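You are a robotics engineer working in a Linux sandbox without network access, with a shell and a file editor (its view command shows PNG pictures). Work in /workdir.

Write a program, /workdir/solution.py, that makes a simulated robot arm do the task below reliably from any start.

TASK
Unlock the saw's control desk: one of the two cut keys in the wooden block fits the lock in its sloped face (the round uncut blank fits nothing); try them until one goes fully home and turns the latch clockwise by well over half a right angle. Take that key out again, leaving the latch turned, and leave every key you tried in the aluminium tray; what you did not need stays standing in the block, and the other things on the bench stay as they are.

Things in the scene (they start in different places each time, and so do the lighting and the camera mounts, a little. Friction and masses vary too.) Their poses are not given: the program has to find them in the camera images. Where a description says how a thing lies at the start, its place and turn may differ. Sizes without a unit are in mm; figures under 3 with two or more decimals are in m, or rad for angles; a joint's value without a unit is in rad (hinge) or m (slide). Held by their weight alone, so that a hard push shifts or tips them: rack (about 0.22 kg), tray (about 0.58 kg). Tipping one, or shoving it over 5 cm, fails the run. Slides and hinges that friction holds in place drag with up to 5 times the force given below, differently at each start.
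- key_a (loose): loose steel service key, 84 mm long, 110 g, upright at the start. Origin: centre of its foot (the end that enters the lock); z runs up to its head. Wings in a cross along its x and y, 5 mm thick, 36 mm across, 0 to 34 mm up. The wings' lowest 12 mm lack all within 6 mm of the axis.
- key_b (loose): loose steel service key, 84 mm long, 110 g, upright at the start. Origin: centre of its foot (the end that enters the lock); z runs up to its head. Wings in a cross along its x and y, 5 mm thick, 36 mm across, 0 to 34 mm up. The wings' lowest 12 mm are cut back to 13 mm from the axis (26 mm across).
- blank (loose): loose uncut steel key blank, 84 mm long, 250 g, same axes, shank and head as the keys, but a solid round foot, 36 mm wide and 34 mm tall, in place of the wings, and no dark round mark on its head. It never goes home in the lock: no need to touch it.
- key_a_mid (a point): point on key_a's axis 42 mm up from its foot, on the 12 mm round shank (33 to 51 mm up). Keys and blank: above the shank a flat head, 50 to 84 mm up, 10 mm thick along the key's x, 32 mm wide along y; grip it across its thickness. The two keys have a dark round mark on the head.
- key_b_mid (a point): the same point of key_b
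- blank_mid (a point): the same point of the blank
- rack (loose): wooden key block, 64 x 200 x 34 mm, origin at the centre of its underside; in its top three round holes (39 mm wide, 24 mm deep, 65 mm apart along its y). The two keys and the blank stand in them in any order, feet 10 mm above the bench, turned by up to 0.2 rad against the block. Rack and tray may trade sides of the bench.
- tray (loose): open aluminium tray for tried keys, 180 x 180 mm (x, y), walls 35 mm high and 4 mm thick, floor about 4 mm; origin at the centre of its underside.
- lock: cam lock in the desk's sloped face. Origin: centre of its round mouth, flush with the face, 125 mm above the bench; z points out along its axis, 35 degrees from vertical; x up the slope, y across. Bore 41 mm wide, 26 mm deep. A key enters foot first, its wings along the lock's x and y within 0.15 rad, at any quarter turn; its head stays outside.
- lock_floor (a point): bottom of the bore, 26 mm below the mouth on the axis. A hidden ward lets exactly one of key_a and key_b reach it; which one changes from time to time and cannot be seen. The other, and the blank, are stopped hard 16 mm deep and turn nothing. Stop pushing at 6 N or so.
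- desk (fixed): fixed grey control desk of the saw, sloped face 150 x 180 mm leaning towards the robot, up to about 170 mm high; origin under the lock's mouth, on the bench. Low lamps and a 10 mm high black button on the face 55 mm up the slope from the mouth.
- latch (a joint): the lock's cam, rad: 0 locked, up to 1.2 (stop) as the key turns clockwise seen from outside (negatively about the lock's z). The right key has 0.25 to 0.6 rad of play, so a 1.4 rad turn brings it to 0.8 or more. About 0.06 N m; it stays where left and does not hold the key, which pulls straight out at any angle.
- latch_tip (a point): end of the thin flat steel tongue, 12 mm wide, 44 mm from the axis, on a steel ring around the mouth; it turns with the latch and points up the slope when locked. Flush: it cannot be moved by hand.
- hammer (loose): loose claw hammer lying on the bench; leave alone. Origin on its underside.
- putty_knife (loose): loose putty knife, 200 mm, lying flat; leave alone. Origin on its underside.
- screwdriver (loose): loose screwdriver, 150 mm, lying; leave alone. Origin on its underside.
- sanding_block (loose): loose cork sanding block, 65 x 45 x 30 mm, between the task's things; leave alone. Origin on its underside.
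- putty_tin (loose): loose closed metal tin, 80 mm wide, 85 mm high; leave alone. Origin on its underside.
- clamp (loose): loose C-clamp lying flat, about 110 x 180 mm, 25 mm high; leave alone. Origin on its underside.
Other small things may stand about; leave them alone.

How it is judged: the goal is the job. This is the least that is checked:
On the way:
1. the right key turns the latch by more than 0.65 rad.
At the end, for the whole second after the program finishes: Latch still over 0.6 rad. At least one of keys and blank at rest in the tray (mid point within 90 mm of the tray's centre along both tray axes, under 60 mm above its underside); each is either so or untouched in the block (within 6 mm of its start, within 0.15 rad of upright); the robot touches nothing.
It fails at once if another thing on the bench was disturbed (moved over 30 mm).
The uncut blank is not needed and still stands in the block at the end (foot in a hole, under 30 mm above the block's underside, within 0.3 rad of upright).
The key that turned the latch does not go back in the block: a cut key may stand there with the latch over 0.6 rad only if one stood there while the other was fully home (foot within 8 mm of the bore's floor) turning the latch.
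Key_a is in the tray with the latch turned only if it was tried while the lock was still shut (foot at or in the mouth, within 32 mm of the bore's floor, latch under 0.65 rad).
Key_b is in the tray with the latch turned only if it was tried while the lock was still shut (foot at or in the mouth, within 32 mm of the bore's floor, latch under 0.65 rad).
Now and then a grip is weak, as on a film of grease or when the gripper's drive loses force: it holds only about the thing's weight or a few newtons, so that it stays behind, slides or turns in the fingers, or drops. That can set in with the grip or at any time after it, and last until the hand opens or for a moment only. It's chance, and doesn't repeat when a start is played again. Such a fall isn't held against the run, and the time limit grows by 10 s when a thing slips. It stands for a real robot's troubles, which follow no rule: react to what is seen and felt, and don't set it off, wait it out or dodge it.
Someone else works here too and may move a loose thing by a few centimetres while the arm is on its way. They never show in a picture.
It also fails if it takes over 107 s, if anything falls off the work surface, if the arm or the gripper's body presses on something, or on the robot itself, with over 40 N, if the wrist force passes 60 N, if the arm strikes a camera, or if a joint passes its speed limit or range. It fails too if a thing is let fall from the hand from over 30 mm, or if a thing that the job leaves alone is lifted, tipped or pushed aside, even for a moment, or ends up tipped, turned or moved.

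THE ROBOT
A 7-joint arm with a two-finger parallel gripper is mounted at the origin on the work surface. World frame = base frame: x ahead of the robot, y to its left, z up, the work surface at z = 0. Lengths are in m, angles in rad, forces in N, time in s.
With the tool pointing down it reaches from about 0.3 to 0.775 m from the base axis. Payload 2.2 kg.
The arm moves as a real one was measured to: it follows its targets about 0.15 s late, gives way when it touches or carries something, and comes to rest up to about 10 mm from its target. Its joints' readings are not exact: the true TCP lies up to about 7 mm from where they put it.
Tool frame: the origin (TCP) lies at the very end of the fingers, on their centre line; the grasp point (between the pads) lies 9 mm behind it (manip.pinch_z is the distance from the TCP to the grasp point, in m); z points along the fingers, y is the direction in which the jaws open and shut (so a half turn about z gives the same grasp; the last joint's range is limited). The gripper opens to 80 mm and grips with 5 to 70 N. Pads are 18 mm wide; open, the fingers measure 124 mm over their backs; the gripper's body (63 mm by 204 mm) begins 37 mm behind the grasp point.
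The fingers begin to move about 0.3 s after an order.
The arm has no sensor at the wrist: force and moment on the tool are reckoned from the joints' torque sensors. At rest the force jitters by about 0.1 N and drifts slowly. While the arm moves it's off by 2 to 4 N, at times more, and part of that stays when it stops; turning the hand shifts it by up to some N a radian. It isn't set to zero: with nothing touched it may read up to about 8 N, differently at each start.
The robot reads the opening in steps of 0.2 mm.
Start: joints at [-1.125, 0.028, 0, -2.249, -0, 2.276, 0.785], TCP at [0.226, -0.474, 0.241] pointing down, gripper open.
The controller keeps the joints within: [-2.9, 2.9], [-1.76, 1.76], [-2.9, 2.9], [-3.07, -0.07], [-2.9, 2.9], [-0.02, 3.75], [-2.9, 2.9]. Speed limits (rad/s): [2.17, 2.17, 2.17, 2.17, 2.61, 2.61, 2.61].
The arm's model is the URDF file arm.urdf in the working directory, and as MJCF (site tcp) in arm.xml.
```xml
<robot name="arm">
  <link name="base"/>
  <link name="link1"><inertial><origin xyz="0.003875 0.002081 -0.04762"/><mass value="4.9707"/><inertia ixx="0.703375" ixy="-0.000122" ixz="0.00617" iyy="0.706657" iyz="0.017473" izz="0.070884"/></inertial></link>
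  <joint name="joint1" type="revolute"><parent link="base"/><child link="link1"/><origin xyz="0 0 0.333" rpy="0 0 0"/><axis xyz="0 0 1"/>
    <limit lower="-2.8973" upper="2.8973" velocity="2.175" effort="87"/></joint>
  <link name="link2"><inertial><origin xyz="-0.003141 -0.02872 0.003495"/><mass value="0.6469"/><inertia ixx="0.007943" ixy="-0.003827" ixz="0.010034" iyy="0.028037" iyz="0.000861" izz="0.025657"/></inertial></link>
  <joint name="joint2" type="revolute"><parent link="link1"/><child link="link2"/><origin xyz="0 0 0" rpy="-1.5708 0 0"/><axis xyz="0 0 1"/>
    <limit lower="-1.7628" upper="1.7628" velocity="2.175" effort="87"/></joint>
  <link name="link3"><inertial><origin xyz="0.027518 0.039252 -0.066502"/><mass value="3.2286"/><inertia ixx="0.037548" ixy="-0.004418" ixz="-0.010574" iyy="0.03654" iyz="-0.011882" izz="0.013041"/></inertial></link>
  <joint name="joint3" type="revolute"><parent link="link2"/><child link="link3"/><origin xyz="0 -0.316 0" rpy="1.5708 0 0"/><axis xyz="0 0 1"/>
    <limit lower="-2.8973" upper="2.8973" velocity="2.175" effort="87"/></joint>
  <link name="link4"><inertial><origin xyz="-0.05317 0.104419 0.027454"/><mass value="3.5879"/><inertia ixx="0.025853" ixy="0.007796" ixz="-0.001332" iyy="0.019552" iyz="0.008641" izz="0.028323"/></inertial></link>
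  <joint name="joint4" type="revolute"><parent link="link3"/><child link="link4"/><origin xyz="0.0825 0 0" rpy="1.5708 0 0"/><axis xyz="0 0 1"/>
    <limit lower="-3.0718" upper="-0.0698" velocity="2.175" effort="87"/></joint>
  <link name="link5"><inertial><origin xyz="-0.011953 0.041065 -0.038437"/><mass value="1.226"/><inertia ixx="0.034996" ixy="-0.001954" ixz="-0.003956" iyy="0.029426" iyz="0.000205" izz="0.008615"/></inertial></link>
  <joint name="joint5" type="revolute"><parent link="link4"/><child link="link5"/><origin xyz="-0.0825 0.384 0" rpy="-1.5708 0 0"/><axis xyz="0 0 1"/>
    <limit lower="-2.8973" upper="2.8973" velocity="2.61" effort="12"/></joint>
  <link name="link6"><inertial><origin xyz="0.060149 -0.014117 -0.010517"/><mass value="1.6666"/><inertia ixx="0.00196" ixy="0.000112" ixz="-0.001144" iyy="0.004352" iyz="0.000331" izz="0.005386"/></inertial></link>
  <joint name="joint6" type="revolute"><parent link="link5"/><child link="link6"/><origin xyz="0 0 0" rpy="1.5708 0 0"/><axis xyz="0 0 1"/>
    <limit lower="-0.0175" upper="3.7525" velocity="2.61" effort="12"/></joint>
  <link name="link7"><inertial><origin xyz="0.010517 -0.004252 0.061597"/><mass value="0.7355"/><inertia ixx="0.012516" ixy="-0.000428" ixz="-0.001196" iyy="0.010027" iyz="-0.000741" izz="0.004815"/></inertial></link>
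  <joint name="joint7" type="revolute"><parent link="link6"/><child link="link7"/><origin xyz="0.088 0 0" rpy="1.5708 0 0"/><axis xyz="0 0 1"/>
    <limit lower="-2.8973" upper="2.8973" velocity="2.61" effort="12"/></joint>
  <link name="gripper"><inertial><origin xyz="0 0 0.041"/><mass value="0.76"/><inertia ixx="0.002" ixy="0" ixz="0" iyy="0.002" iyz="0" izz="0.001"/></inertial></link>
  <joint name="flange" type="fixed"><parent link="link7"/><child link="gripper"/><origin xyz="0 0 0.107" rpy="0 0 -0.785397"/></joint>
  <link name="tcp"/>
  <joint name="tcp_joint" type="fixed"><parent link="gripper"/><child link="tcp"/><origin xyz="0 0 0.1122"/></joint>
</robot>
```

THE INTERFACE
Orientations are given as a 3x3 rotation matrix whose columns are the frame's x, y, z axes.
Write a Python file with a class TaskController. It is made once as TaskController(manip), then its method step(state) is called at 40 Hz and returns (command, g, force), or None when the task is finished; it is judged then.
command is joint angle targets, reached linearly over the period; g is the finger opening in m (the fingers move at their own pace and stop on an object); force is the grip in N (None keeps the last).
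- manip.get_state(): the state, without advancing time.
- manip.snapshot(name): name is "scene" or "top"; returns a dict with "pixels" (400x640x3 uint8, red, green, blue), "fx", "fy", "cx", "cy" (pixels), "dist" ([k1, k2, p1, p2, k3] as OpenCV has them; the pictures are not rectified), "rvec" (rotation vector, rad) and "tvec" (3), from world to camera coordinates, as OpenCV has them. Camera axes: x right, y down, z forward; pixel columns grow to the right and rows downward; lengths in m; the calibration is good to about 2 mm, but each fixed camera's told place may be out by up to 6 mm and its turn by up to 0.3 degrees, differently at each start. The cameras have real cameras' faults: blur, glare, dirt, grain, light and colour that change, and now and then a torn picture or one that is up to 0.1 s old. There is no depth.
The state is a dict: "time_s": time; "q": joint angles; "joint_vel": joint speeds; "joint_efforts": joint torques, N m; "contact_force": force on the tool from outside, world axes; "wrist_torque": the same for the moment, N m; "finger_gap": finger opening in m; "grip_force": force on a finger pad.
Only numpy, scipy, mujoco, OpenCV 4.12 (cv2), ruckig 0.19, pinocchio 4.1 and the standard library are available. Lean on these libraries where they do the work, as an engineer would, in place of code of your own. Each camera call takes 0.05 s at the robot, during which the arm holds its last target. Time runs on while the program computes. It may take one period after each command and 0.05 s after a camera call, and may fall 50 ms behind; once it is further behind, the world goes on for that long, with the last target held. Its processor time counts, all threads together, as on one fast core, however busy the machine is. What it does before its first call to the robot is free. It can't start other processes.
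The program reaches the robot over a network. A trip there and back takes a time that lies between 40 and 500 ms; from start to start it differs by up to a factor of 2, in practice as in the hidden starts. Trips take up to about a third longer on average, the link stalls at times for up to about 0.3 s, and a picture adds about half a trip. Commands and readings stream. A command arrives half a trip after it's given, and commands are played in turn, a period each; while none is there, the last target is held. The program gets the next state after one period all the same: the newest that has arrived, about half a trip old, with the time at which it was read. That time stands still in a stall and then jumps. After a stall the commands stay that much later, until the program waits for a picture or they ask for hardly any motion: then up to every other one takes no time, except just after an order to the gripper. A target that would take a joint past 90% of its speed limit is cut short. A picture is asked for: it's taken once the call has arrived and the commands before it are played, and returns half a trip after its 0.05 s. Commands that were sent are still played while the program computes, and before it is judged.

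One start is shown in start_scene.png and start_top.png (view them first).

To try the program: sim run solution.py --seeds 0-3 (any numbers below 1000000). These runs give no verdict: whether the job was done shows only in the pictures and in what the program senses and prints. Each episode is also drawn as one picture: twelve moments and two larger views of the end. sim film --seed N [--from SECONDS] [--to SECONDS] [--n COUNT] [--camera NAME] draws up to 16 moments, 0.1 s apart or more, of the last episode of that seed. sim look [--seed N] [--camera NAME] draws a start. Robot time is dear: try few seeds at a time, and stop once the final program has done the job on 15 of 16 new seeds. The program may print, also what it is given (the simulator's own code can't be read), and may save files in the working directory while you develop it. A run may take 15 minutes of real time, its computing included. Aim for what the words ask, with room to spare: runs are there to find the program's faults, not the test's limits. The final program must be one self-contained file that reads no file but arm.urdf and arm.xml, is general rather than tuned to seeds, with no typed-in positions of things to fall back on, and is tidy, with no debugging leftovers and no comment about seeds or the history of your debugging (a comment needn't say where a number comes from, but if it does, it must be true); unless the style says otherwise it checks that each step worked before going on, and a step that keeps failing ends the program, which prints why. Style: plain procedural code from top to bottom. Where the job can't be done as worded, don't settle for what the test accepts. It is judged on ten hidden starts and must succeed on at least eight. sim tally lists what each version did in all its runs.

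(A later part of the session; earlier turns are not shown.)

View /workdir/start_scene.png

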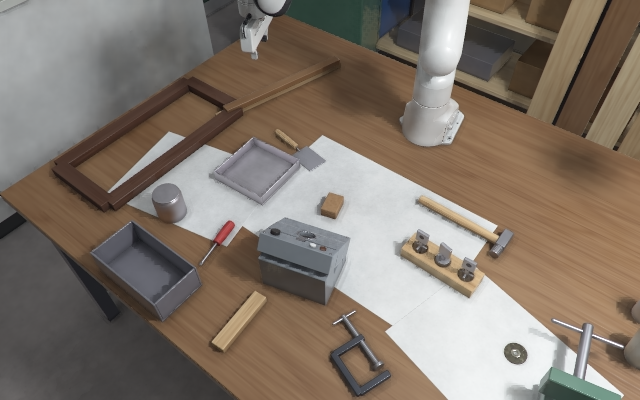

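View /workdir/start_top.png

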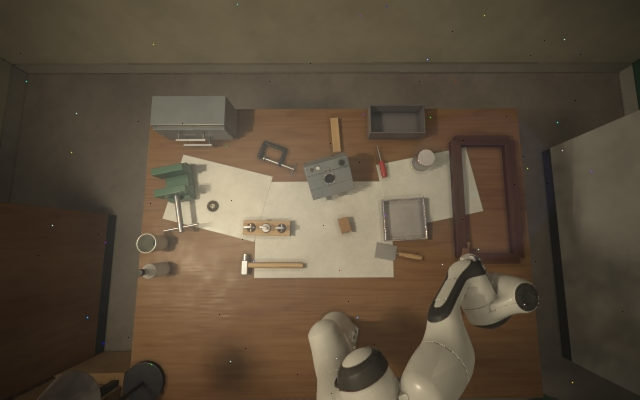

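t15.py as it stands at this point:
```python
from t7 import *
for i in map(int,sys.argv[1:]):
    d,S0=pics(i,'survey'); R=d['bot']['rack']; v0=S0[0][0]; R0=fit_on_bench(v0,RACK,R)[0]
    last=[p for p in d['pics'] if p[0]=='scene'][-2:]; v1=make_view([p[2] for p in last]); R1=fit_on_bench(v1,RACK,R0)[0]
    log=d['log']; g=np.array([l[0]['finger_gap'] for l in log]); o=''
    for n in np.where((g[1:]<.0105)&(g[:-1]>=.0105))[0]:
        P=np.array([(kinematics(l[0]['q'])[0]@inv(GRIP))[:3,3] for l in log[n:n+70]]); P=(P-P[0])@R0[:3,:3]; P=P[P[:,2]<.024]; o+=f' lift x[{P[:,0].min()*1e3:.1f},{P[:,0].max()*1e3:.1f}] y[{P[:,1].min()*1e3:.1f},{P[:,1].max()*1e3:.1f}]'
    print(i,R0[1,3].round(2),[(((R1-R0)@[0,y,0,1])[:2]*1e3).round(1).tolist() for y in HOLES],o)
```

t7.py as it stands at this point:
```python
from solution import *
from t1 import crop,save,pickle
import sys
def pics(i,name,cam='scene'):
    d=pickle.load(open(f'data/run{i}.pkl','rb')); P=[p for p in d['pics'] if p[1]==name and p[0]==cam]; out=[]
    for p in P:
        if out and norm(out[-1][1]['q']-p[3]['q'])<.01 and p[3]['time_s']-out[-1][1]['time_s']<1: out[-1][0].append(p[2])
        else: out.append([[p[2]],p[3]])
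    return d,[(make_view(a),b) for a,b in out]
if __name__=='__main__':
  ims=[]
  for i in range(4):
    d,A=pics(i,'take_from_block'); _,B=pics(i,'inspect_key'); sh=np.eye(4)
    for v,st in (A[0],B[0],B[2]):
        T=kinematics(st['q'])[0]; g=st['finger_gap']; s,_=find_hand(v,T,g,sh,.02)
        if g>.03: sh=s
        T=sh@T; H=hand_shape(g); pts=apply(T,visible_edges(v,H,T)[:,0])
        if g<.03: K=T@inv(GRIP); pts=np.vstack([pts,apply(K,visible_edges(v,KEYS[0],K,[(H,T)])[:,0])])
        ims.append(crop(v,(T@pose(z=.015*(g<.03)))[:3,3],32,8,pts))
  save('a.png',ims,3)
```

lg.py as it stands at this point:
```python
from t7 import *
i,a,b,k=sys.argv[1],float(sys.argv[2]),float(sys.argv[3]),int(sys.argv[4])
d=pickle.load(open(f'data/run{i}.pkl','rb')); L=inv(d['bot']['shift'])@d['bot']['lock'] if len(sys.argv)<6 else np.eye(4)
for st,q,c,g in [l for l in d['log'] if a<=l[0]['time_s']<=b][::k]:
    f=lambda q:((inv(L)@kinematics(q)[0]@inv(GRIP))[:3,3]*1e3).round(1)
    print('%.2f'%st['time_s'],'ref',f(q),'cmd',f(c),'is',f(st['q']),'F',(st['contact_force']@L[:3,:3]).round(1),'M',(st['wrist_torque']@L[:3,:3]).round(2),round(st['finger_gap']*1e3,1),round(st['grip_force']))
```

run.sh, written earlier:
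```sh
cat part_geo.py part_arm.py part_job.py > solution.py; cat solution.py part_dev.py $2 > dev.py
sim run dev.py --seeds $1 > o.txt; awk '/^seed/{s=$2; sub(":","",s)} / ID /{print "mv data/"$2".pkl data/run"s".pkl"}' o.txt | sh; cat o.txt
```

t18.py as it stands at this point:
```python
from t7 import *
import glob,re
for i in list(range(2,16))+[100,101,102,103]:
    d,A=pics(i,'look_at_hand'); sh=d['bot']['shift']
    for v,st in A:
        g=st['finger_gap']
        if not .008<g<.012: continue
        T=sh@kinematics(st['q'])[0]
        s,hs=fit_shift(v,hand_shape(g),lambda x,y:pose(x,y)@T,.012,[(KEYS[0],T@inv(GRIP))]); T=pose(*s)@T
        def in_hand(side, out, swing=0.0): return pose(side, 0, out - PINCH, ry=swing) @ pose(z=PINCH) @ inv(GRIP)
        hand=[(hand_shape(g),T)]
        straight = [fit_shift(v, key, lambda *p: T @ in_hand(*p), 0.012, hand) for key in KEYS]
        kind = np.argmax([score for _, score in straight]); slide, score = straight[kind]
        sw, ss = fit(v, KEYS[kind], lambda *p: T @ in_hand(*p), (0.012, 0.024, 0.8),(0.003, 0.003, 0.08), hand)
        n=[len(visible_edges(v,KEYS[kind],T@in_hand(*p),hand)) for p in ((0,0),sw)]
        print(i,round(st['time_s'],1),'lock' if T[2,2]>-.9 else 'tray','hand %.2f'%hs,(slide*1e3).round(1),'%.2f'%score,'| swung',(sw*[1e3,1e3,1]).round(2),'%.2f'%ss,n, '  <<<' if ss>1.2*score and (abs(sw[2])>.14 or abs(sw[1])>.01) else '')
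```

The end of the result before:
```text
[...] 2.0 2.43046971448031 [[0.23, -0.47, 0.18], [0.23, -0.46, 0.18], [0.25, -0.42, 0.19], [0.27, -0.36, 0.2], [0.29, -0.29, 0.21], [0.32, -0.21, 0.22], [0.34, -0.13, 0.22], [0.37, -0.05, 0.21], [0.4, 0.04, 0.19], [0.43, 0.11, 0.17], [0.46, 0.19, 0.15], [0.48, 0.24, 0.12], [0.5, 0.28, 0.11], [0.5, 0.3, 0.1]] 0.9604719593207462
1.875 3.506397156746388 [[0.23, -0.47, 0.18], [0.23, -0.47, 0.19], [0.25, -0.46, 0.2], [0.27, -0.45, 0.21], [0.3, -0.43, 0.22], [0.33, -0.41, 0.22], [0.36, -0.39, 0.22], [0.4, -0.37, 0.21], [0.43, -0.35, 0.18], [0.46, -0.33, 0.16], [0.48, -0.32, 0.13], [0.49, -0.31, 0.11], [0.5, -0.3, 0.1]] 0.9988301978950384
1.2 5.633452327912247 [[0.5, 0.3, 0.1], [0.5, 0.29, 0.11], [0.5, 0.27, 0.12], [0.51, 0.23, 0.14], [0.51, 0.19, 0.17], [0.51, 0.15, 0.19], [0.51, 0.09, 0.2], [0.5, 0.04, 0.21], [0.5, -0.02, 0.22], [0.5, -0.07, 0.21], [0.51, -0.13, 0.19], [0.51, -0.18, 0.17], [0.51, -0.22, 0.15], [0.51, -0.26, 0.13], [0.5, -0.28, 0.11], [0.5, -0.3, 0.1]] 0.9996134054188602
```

```bash
cd /workdir && sh run.sh 102-103; sh run.sh 12-12; python t15.py 102 103 12; cat > ends.py <<'E'
import cv2,glob,sys,numpy as np,os
ims=[]
for s in sys.argv[1:]:
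    f=max(glob.glob(f'pics/film_*_{s}.png'),key=os.path.getmtime); im=cv2.imread(f)[675:]; 
    x=np.hstack([im[130:350,130:470],im[110:330,700:1180]]); x=cv2.resize(x,None,fx=1.2,fy=1.2,interpolation=cv2.INTER_CUBIC); cv2.putText(x,s,(5,20),0,.7,(0,255,255),2); ims.append(x)
if len(ims)%2: ims.append(0*x)
cv2.imwrite('a.png',np.vstack([np.hstack(ims[i:i+2]) for i in range(0,len(ims),2)]))
E
python ends.py 102 103 12
```

View /workdir/a.png

```text
seed 102: ran (66.4 s, 2.32 s of it while the program computed)
  peaks (forces smoothed over 0.04 s; joint_speed as a share of its limit): {'wrist_N': 6.5, 'joint_speed': 0.66}; upsets: ['tray was moved 26 mm at 18.9 s']
  printed:
    The key slipped in the fingers; gripping it afresh.
    The key went 25 mm deep and turned 1.60 rad; latch at 0.00 rad.
    The tongue cannot be made out, but the key was home and turned without slipping.
    Key 1 is in the tray: opened.
    ID r32044951
seed 103: ran (69.91 s, 2.33 s of it while the program computed)
  peaks (forces smoothed over 0.04 s; joint_speed as a share of its limit): {'wrist_N': 10.59, 'joint_speed': 0.66}; upsets: ['tray was moved 18 mm at 26.5 s']
  printed:
    The key went 16 mm deep and turned 0.00 rad; latch at 0.00 rad.
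    Key 1 is in the tray: wrong.
    The key went 25 mm deep and turned 1.60 rad; latch at 1.23 rad.
    Key 2 is in the tray: opened.
    ID r32384724
seed 102 drawn, picture: /workdir/pics/film_65_102.png
seed 103 drawn, picture: /workdir/pics/film_65_103.png
2 run
seed 12: ran (79.99 s, 2.65 s of it while the program computed)
  peaks (forces smoothed over 0.04 s; joint_speed as a share of its limit): {'wrist_N': 12.93, 'joint_speed': 0.65}
  printed:
    The key went 16 mm deep and turned 0.00 rad; latch at 0.00 rad.
    Key 1 is in the tray: wrong.
    The key went 26 mm deep and turned 1.60 rad; latch at 1.18 rad.
    Key 2 is in the tray: opened.
    ID r36768415
seed 12 drawn, picture: /workdir/pics/film_66_12.png
1 run
102 -0.23 [[-1.6, -0.3], [-1.8, -0.3], [-2.1, -0.4]]  lift x[-0.4,0.8] y[-1.5,0.2] lift x[-0.0,2.1] y[-0.0,1.4]
103 -0.31 [[0.0, 0.0], [0.0, 0.0], [0.0, 0.0]]  lift x[-0.0,1.1] y[-0.0,1.6] lift x[-0.0,1.2] y[-0.1,1.5]
12 0.33 [[0.0, 0.0], [0.0, 0.0], [0.0, 0.0]]  lift x[-0.1,1.1] y[-0.3,0.5] lift x[-0.1,1.2] y[-0.8,0.2]
```

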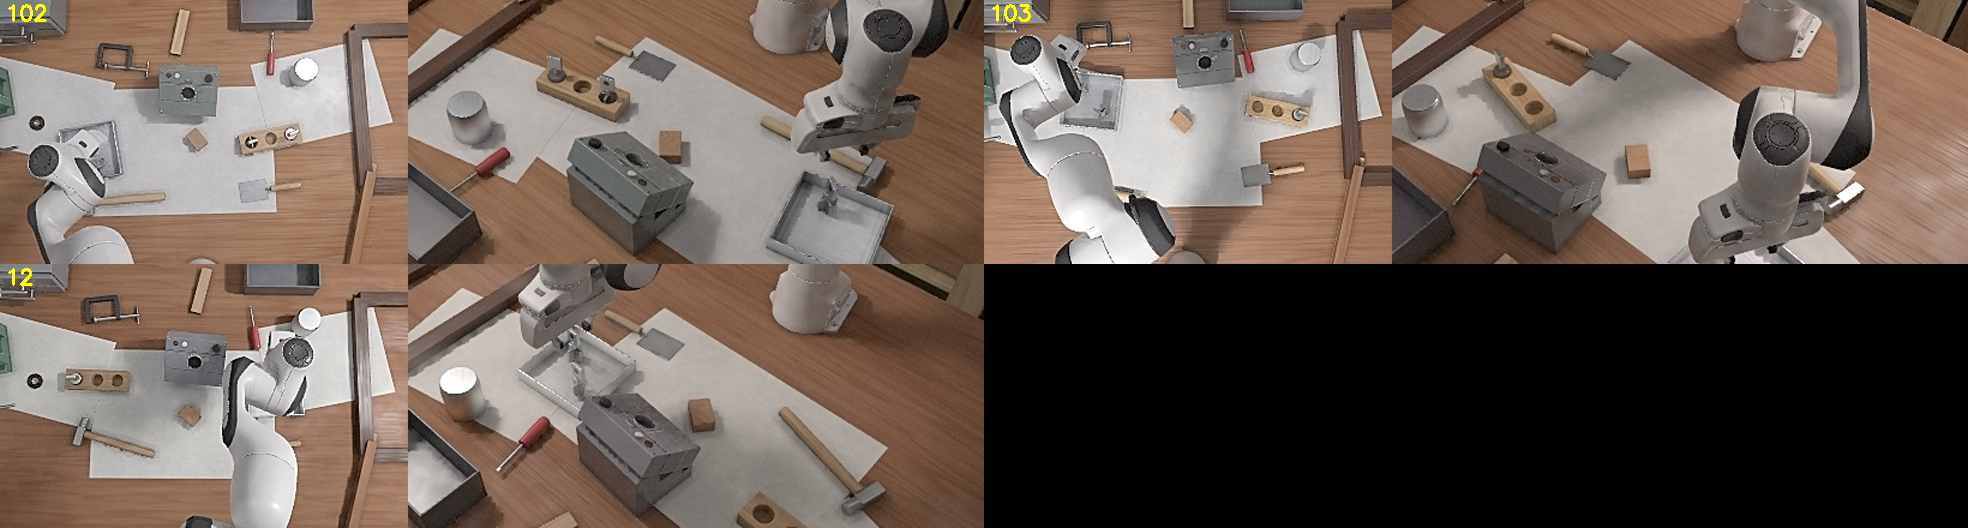

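```bash
cd /workdir && sed -i 's/^for i in .*:$/for i in map(int,sys.argv[1:]):/' t18.py && python t18.py 102 103 12; python - <<'E'
from t7 import *
d,A=pics(102,'look_at_hand'); sh=d['bot']['shift']; print(sh[:3,3]); ims=[]
P=[p for p in d['pics'] if p[1]=='look_at_hand']; print([round(p[3]['time_s'],1) for p in P])
s0=np.eye(4)
for n in range(0,min(len(P),14),2):
    v=make_view([P[k][2] for k in (n,n+1)]); st=P[n+1][3]; g=st['finger_gap']; T=s0@kinematics(st['q'])[0]
    s,hs=fit_shift(v,hand_shape(g),lambda x,y:pose(x,y)@T,.024 if g>.02 else .012,[(KEYS[0],T@inv(GRIP))] if g<.02 else []); s0=pose(*s)@s0; T=pose(*s)@T
    if g<.02:
        h,sc=find_held_key(v,T,g); print(round(st['time_s'],1),(s0[:2,3]*1e3).round(1),hs,twist_between(inv(GRIP),h).round(4),sc,st['grip_force'])
        K=T@h; H=hand_shape(g)
        if len(ims)<6: ims+=[crop(v,(T@pose(z=.02))[:3,3],32,8),crop(v,(T@pose(z=.02))[:3,3],32,8,np.vstack([apply(T,visible_edges(v,H,T)[:,0]),apply(K,visible_edges(v,KEYS[0],K,[(H,T)])[:,0])]))]
    else: print(s0[:2,3],hs)
save('a.png',ims,2)
E
```

View /workdir/a.png

```text
102 15.2 lock hand 0.32 [10.7  0.4] 0.16 | swung [-2.25  2.25  0.26] 0.23 [291, 289]   <<<
102 16.3 lock hand 0.31 [10.7  0.1] 0.17 | swung [-2.25  2.25  0.26] 0.23 [291, 289]   <<<
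102 20.2 tray hand 0.30 [ 9.3 -3.5] 0.15 | swung [-13.5  -22.5   -0.68] 0.00 [214, 9] 
102 21.3 tray hand 0.30 [ 9.2 -6.5] 0.15 | swung [-4.5  -1.88 -0.72] 0.21 [243, 63]   <<<
102 40.6 lock hand 0.31 [ 4.2 -0. ] 0.19 | swung [-0.38  0.75  0.09] 0.20 [291, 291] 
102 54.0 lock hand 0.31 [ 5.  -0.5] 0.20 | swung [ 5.25 -0.38  0.  ] 0.20 [292, 288] 
102 58.3 tray hand 0.29 [ 3.2 -1.9] 0.16 | swung [-12.   -24.    -0.68] 0.48 [217, 18]   <<<
103 14.2 lock hand 0.30 [ 1.6 -2.1] 0.20 | swung [ 5.63 -1.88 -0.08] 0.21 [292, 293] 
103 24.5 lock hand 0.32 [ 2.4 -3.2] 0.20 | swung [-4.88 -2.62  0.12] 0.21 [292, 286] 
103 27.5 tray hand 0.32 [2.5 0.5] 0.18 | swung [  1.5  -16.88  -0.52] 0.34 [206, 77]   <<<
103 46.5 lock hand 0.32 [ 0.3 -2.3] 0.20 | swung [ 4.88 -2.25 -0.09] 0.22 [311, 312] 
103 59.1 lock hand 0.29 [-0.1 -1.9] 0.18 | swung [-4.88 -1.5   0.09] 0.20 [311, 311] 
103 62.4 tray hand 0.32 [ 1.1 -1.7] 0.27 | swung [ 3.38 -1.88 -0.05] 0.29 [228, 231] 
12 15.8 lock hand 0.33 [ 3.2 -2.3] 0.21 | swung [ 3.38 -2.62  0.  ] 0.22 [311, 298] 
12 26.4 lock hand 0.34 [ 2.5 -2.7] 0.21 | swung [ 2.62 -3.    0.  ] 0.22 [311, 301] 
12 30.4 tray hand 0.25 [-4.4  4.6] 0.24 | swung [-4.12  4.5   0.  ] 0.25 [242, 243] 
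12 31.6 tray hand 0.25 [-4.3  4.5] 0.23 | swung [-4.5   4.5   0.01] 0.23 [242, 242] 
12 54.2 lock hand 0.32 [ 3.6 -1.8] 0.20 | swung [ 4.13 -1.88 -0.01] 0.21 [291, 279] 
12 67.3 lock hand 0.31 [ 3.4 -1.9] 0.20 | swung [ 4.12 -1.88 -0.02] 0.21 [291, 280] 
12 71.8 tray hand 0.24 [-2.3  1.1] 0.16 | swung [-1.13  0.75 -0.03] 0.17 [258, 253] 
[-0.005 -0.001  0.   ]
[4.7, 5.0, 15.2, 15.5, 16.3, 16.6, 20.2, 20.5, 21.3, 21.5, 40.6, 40.9, 54.0, 54.3, 58.3, 58.6]
[-0.     0.007] 0.3075319
15.5 [-4.5  2.5] 0.30004555 [ 0.016  0.    -0.     0.     0.24   0.   ] 0.22180364 69.99940752983093
16.6 [-4.9  2.2] 0.31409103 [ 0.016  0.    -0.    -0.     0.26  -0.   ] 0.22862422 69.99986529350281
20.5 [-5.5  0.3] 0.30278483 [ 0.009  0.    -0.004  0.     0.     0.   ] 0.15077336 69.99988317489624
21.5 [-5.5  0.3] 0.30266622 [ 0.009  0.    -0.006  0.     0.     0.   ] 0.14665246 69.99995827674866
40.9 [-5.2  2.3] 0.31410986 [ 0.004  0.    -0.     0.     0.     0.   ] 0.1917178 69.99052405357361
54.3 [-4.8  2.3] 0.30937403 [ 0.005  0.    -0.001  0.     0.     0.   ] 0.19818577 69.99014139175415
```

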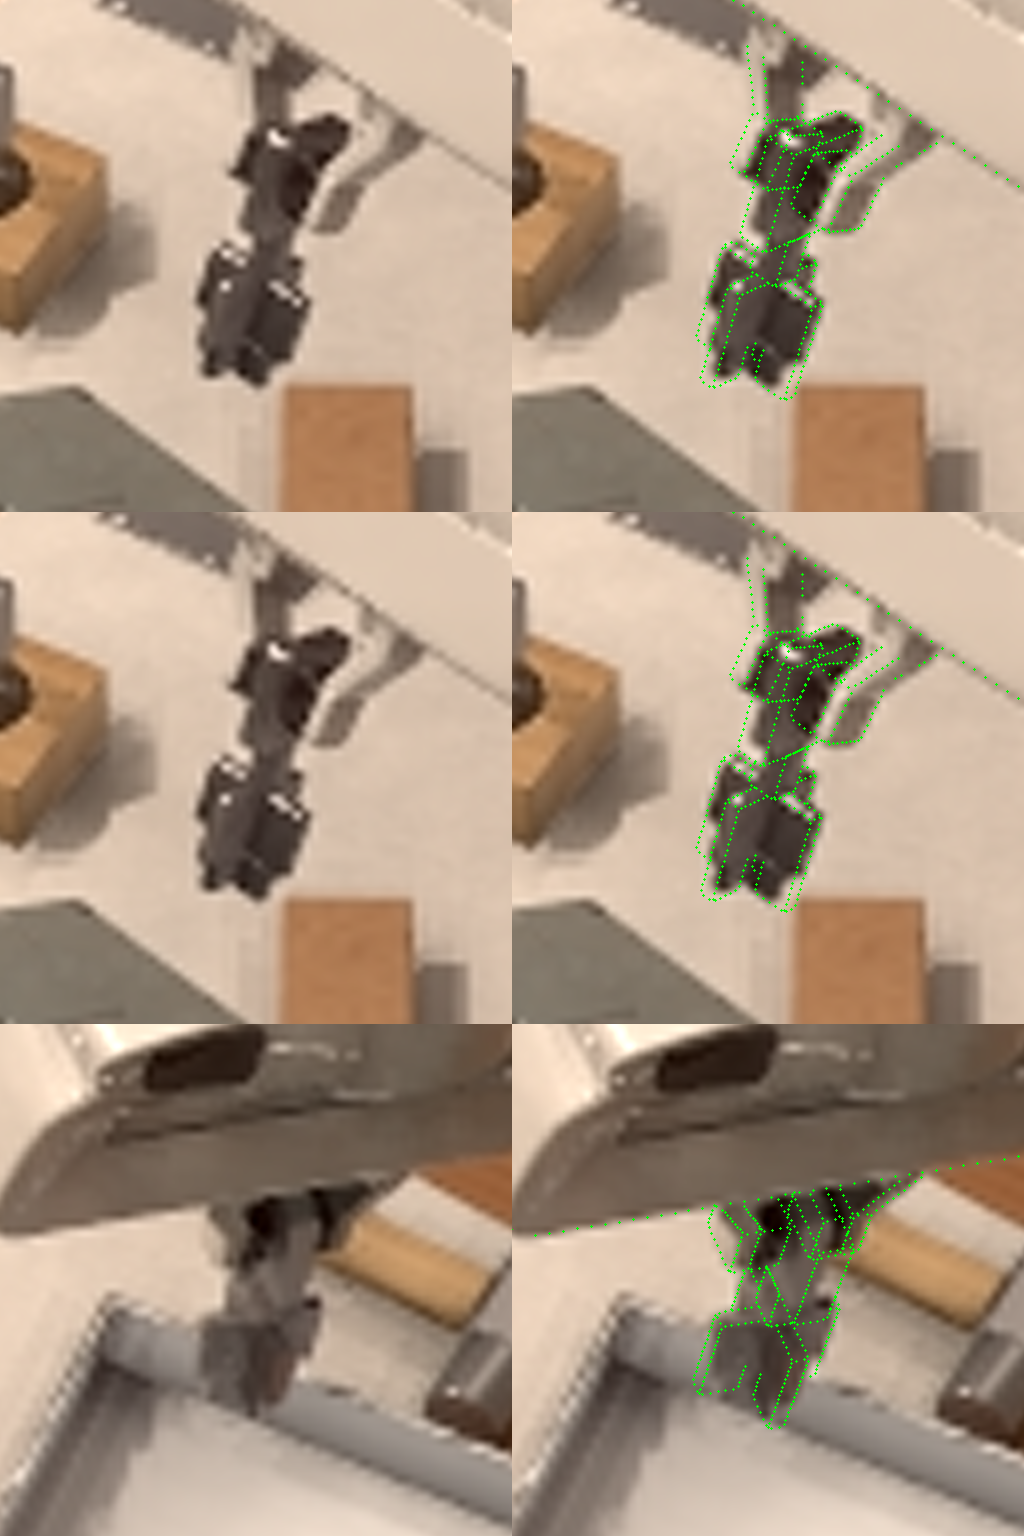

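```bash
cd /workdir && python lg.py 102 9 15.3 4 w; sim tally | tail -30
```

```text
9.00 ref [ 449.6 -240.    10. ] cmd [ 445.4 -239.    13.9] is [ 449.7 -239.6   10. ] F [ 2.9 -1.9  0.9] M [-0.04 -0.01 -0.04] 60.0 0
9.10 ref [ 449.6 -240.    10. ] cmd [ 445.4 -239.    13.9] is [ 449.7 -239.6   10. ] F [ 2.9 -1.9  1. ] M [-0.05 -0.01 -0.04] 60.0 0
9.19 ref [ 449.6 -240.    10. ] cmd [ 445.4 -239.    13.9] is [ 449.7 -239.6   10. ] F [ 2.9 -1.9  0.9] M [-0.05 -0.01 -0.05] 57.2 0
9.30 ref [ 449.6 -240.    10. ] cmd [ 445.4 -239.    13.9] is [ 449.7 -239.6   10. ] F [ 2.9 -2.   1. ] M [-0.05 -0.01 -0.05] 47.5 0
9.40 ref [ 449.6 -240.    10. ] cmd [ 445.4 -239.    13.9] is [ 449.7 -239.6   10. ] F [ 3.  -2.   0.8] M [-0.05 -0.01 -0.04] 37.7 0
9.50 ref [ 449.6 -240.    10. ] cmd [ 445.4 -239.    13.9] is [ 449.7 -239.6   10. ] F [ 2.9 -2.   0.9] M [-0.05 -0.01 -0.04] 27.6 0
9.60 ref [ 449.6 -240.    10. ] cmd [ 445.4 -239.    13.9] is [ 449.7 -239.6   10. ] F [ 2.9 -2.   0.9] M [-0.05 -0.01 -0.05] 17.6 0
9.69 ref [ 449.6 -240.    10. ] cmd [ 445.4 -239.    13.9] is [ 449.8 -239.6   10. ] F [ 3.8 -2.   0.1] M [-0.02  0.05  0.09] 9.7 69
9.80 ref [ 449.6 -240.    10. ] cmd [ 445.4 -239.    13.9] is [ 449.2 -239.5    9.7] F [ 3.  -1.7  1.3] M [-0.05  0.01 -0.04] 9.7 69
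9.90 ref [ 449.6 -240.    10.2] cmd [ 445.5 -239.    15.5] is [ 449.2 -239.5    9.7] F [ 3.  -1.8  1.2] M [-0.05 -0.   -0.04] 9.7 69
9.98 ref [ 449.6 -240.    11.3] cmd [ 445.3 -238.8   17.5] is [ 449.2 -239.5    9.7] F [ 3.  -1.6  1.2] M [-0.05 -0.01 -0.03] 9.7 69
10.10 ref [ 449.6 -240.    13.4] cmd [ 445.1 -238.6   20.4] is [ 449.2 -239.5    9.7] F [ 3.  -1.4  1.2] M [-0.05 -0.01 -0.05] 9.7 69
10.19 ref [ 449.6 -240.    16.2] cmd [ 445.  -238.4   23.8] is [ 449.3 -239.5    9.8] F [ 2.8 -1.4  0.4] M [-0.03  0.01 -0.05] 9.7 69
10.29 ref [ 449.6 -240.    19.7] cmd [ 444.9 -238.3   27.6] is [ 449.5 -239.6   10.3] F [ 2.7 -1.5  0.3] M [-0.03  0.01 -0.04] 9.7 69
10.40 ref [ 449.6 -240.    23.5] cmd [ 444.9 -238.2   31.7] is [ 450.  -239.9   12.2] F [ 2.5 -1.4 -0.1] M [-0.03  0.01 -0.04] 9.7 69
10.49 ref [ 449.6 -240.    27.5] cmd [ 444.8 -238.1   35.8] is [ 450.3 -240.2   15.1] F [ 2.6 -1.4 -0.5] M [-0.05 -0.   -0.04] 9.7 69
10.60 ref [ 449.6 -240.    31.5] cmd [ 444.9 -238.1   39.7] is [ 450.6 -240.5   19.5] F [ 2.2 -1.2 -0.5] M [-0.05 -0.01 -0.03] 9.7 69
10.69 ref [ 449.6 -240.    35.3] cmd [ 444.9 -238.1   43.3] is [ 450.6 -240.7   23.6] F [ 1.6 -1.  -0.6] M [-0.05  0.02 -0.02] 9.7 69
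10.80 ref [ 449.6 -240.    38.8] cmd [ 445.  -238.2   46.3] is [ 450.4 -240.9   28.2] F [ 2.2 -0.9 -1.8] M [-0.07 -0.02 -0.04] 9.7 69
10.90 ref [ 449.6 -240.    41.6] cmd [ 445.1 -238.2   48.7] is [ 450.2 -241.    32.3] F [ 2.6 -0.7 -0.9] M [-0.05 -0.01 -0.05] 9.7 69
11.00 ref [ 449.6 -240.    43.7] cmd [ 445.3 -238.3   50.1] is [ 450.  -241.1   36.2] F [ 2.1 -0.4 -1.1] M [-0.05 -0.01 -0.05] 9.7 69
11.09 ref [ 449.6 -240.    44.8] cmd [ 445.5 -238.4   50.4] is [ 450.  -241.2   39.3] F [ 2.5 -0.2 -0.3] M [-0.03  0.01 -0.05] 9.7 69
11.20 ref [ 449.6 -240.    46.3] cmd [ 444.9 -238.1   54.4] is [ 449.9 -241.2   42.3] F [ 3.1 -0.9  0.3] M [-0.03  0.   -0.07] 9.7 69
11.30 ref [ 449.6 -240.    55.6] cmd [ 443.2 -237.    70.2] is [ 449.8 -241.2   44.2] F [ 2.6 -0.9  0. ] M [-0.04  0.   -0.05] 9.7 69
11.40 ref [ 449.6 -240.    71.2] cmd [ 443.2 -236.9   89.6] is [ 449.7 -241.2   45.1] F [ 2.6 -1.3 -0.2] M [-0.06  0.   -0.04] 9.7 69
11.50 ref [ 449.6 -240.    90. ] cmd [ 443.5 -236.9  109.6] is [ 449.5 -241.1   45.7] F [ 2.8 -1.3 -1.8] M [-0.06  0.   -0.05] 9.7 69
11.60 ref [ 449.6 -240.   108.8] cmd [ 444.  -237.1  127.2] is [ 449.3 -241.3   52.7] F [ 1.4 -0.3 -3.2] M [-0.06  0.01 -0.04] 9.7 69
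11.70 ref [ 449.6 -240.   124.4] cmd [ 445.  -237.6  139.4] is [ 449.7 -241.9   69.9] F [ 1.7 -1.3 -1.5] M [-0.04  0.03 -0.03] 9.7 69
11.79 ref [ 449.6 -240.   133.7] cmd [ 446.2 -238.4  143.2] is [ 450.3 -242.4   91.7] F [ 2.2 -2.  -1.5] M [-0.09 -0.01 -0.03] 9.7 69
11.90 ref [ 449.7 -239.7  135.3] cmd [ 446.5 -239.9  140.3] is [ 450.  -242.3  117.4] F [ 2.8 -1.1 -1.2] M [-0.09 -0.03 -0.05] 9.7 69
12.00 ref [ 450.2 -237.4  138. ] cmd [ 446.7 -238.3  142.9] is [ 448.6 -241.6  134.7] F [ 1.3 -2.  -0.2] M [-0.09  0.02  0.  ] 9.7 69
12.09 ref [ 451.  -232.9  143. ] cmd [ 447.5 -234.1  148. ] is [ 447.6 -241.   142.6] F [-0.  -2.2 -0.4] M [-0.08  0.06  0.03] 9.7 69
12.20 ref [ 451.8 -226.9  150.3] cmd [ 448.4 -228.2  155.3] is [ 447.3 -240.1  142.5] F [ 0.7 -3.6 -1.5] M [-0.17  0.06  0.01] 9.7 69
12.30 ref [ 452.6 -219.7  159.5] cmd [ 449.2 -221.2  164.6] is [ 448.1 -236.6  141.4] F [ 1.3 -2.4 -1.7] M [-0.12  0.04 -0.02] 9.7 69
12.39 ref [ 453.1 -211.8  170.2] cmd [ 449.9 -213.6  175.4] is [ 449.6 -232.   141.9] F [-0.2 -2.5 -2. ] M [-0.12  0.04  0.03] 9.7 69
12.49 ref [ 453.4 -203.6  181.9] cmd [ 450.4 -205.6  187.2] is [ 452.7 -225.6  145.2] F [ 1.3 -1.2 -1.5] M [-0.05 -0.02 -0.02] 9.7 69
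12.60 ref [ 454.  -195.2  194. ] cmd [ 451.2 -197.3  199.5] is [ 456.2 -217.2  152.9] F [ 1.7 -0.6 -1.5] M [-0.   -0.1  -0.04] 9.7 69
12.70 ref [ 455.3 -186.4  205.9] cmd [ 452.8 -188.6  211.6] is [ 458.2 -208.2  163.4] F [ 1.7 -2.7 -0.8] M [ 0.03 -0.15  0.01] 9.7 69
12.79 ref [ 458.  -177.   216.7] cmd [ 455.8 -179.3  222.6] is [ 459.  -199.4  174.4] F [ 0.8 -2.3 -0.7] M [ 0.12 -0.18  0.03] 9.9 15
12.90 ref [ 462.6 -167.   225.7] cmd [ 461.7 -169.3  230.3] is [ 459.2 -188.4  187.7] F [ 2.2 -2.  -1.1] M [ 0.24 -0.27  0.01] 9.9 12
13.00 ref [ 469.5 -156.3  232. ] cmd [ 468.9 -158.5  234.5] is [ 459.5 -178.   199.2] F [ 2.  -1.7 -1.2] M [ 0.39 -0.32  0.02] 9.9 12
13.10 ref [ 479.1 -144.6  234.4] cmd [ 478.5 -146.8  236.6] is [ 460.5 -167.4  209.5] F [ 2.7 -1.6 -1.2] M [ 0.55 -0.36  0.02] 9.9 12
13.19 ref [ 491.3 -131.7  232.6] cmd [ 492.7 -133.7  233.3] is [ 462.4 -157.7  217.3] F [ 2.8 -1.  -1. ] M [ 0.78 -0.4   0.05] 9.9 12
13.30 ref [ 505.3 -117.   226.4] cmd [ 508.1 -118.5  226.2] is [ 465.9 -147.5  225.3] F [ 1.8 -1.5 -0.1] M [ 0.87 -0.28  0.03] 9.9 12
13.40 ref [ 520.1 -100.5  216.8] cmd [ 523.1 -101.5  216.6] is [ 472.2 -137.7  230.1] F [ 2.6 -1.8 -1.3] M [ 1.   -0.26  0.05] 9.9 12
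13.50 ref [533.9 -82.6 205.5] cmd [536.8 -83.  205.6] is [ 481.2 -127.4  230.6] F [ 0.6 -0.6  0.4] M [ 1.15 -0.1   0.03] 9.9 12
13.59 ref [545.  -64.  194.3] cmd [547.6 -63.7 194.9] is [ 490.  -118.7  228.6] F [ 0.5  0.1 -1.6] M [ 1.21 -0.03 -0.03] 9.9 12
13.69 ref [552.6 -45.1 184.9] cmd [554.7 -44.4 186.3] is [ 503.4 -107.5  222.5] F [ 1.2 -1.1 -1.5] M [1.23 0.09 0.05] 9.9 12
13.80 ref [556.5 -27.  178.4] cmd [558.  -26.  180.7] is [519.2 -93.6 212.2] F [ 1.9 -0.5 -1.6] M [1.22 0.23 0.07] 9.9 12
13.90 ref [557.2 -10.7 174.8] cmd [559.2 -10.  176.1] is [532.7 -79.7 200.9] F [ 1.3 -1.  -0.7] M [1.11 0.4  0.07] 9.9 12
13.99 ref [556.    2.8 173.4] cmd [557.7   3.4 174.9] is [542.9 -66.1 190.5] F [ 2.4 -1.  -2.3] M [1.01 0.48 0.09] 9.7 70
14.10 ref [553.9  12.8 173.5] cmd [555.3  13.5 175.3] is [551.1 -49.  179.9] F [ 1.6 -0.1 -1.6] M [0.84 0.64 0.05] 9.7 70
14.20 ref [552.1  19.  173.9] cmd [553.3  19.7 176.1] is [555.2 -33.1 172.9] F [ 0.9 -1.4 -1.8] M [0.61 0.75 0.04] 9.7 70
14.30 ref [551.4  21.1 174.1] cmd [552.5  21.8 176.4] is [556.1 -17.7 169.6] F [ 1.4 -0.6 -1.9] M [0.47 0.8  0.04] 9.7 70
14.40 ref [551.4  21.1 174.1] cmd [552.5  21.8 176.4] is [554.7  -4.1 169. ] F [ 2.3 -2.  -1.1] M [0.25 0.86 0.06] 9.7 70
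14.50 ref [551.4  21.1 174.1] cmd [552.5  21.8 176.4] is [552.4   6.2 169.5] F [ 2.7 -0.3 -0.8] M [0.19 0.88 0.05] 9.7 70
14.60 ref [551.4  21.1 174.1] cmd [552.5  21.8 176.4] is [550.7  12.8 170.5] F [ 2.2 -1.4 -0.5] M [0.06 0.93 0.06] 9.7 70
14.69 ref [551.4  21.1 174.1] cmd [552.5  21.8 176.4] is [550.2  16.2 171.4] F [ 2.8 -0.8 -1.6] M [0.02 0.9  0.02] 9.7 70
14.80 ref [551.4  21.1 174.1] cmd [552.5  21.8 176.4] is [550.2  18.  172.1] F [ 2.4 -1.4 -0.6] M [0.01 0.91 0.04] 9.7 70
14.90 ref [551.4  21.1 174.1] cmd [552.5  21.8 176.4] is [550.3  18.3 172.2] F [ 2.2 -1.9 -1. ] M [-0.03  0.93  0.03] 9.7 70
versions 1-3: 17 runs
version 4, e1.py: 1 runs, on seeds 3; peak wrist force 20 N, highest fall 0 mm, largest shift of a thing to be left alone 4 mm
version 5, dev.py: 4 runs, on seeds 0-3; peak wrist force 18 N, highest fall 0 mm, largest shift of a thing to be left alone 15 mm
version 6, e2.py: 1 runs, on seeds 3; peak wrist force 3 N, highest fall 0 mm, largest shift of a thing to be left alone 0 mm
version 7, dev.py: 4 runs, on seeds 0-3; peak wrist force 51 N, highest fall 0 mm, largest shift of a thing to be left alone 4 mm
version 8, dev.py: 4 runs, on seeds 0-3; peak wrist force 13 N, highest fall 0 mm, largest shift of a thing to be left alone 4 mm
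version 9, dev.py: 6 runs, on seeds 2-7; peak wrist force 14 N, highest fall 0 mm, largest shift of a thing to be left alone 7 mm
version 10, dev.py: 8 runs, on seeds 8-15; peak wrist force 18 N, highest fall 0 mm, largest shift of a thing to be left alone 8 mm
version 11, dev.py: 4 runs, on seeds 8-11; peak wrist force 41 N, highest fall 198 mm, largest shift of a thing to be left alone 5 mm
version 12, dev.py: 6 runs, on seeds 8-11,14-15; peak wrist force 13 N, highest fall 108 mm, largest shift of a thing to be left alone 8 mm
version 13, dev.py: 7 runs, on seeds 7,13,15,100-103; peak wrist force 12 N, highest fall 0 mm, largest shift of a thing to be left alone 2 mm
version 14, dev.py: 1 runs, on seeds 9; peak wrist force 11 N, highest fall 0 mm, largest shift of a thing to be left alone 0 mm
version 15, dev.py: 3 runs, on seeds 12,102-103; peak wrist force 13 N, highest fall 0 mm, largest shift of a thing to be left alone 2 mm
The program as it stands hasn't run.
```

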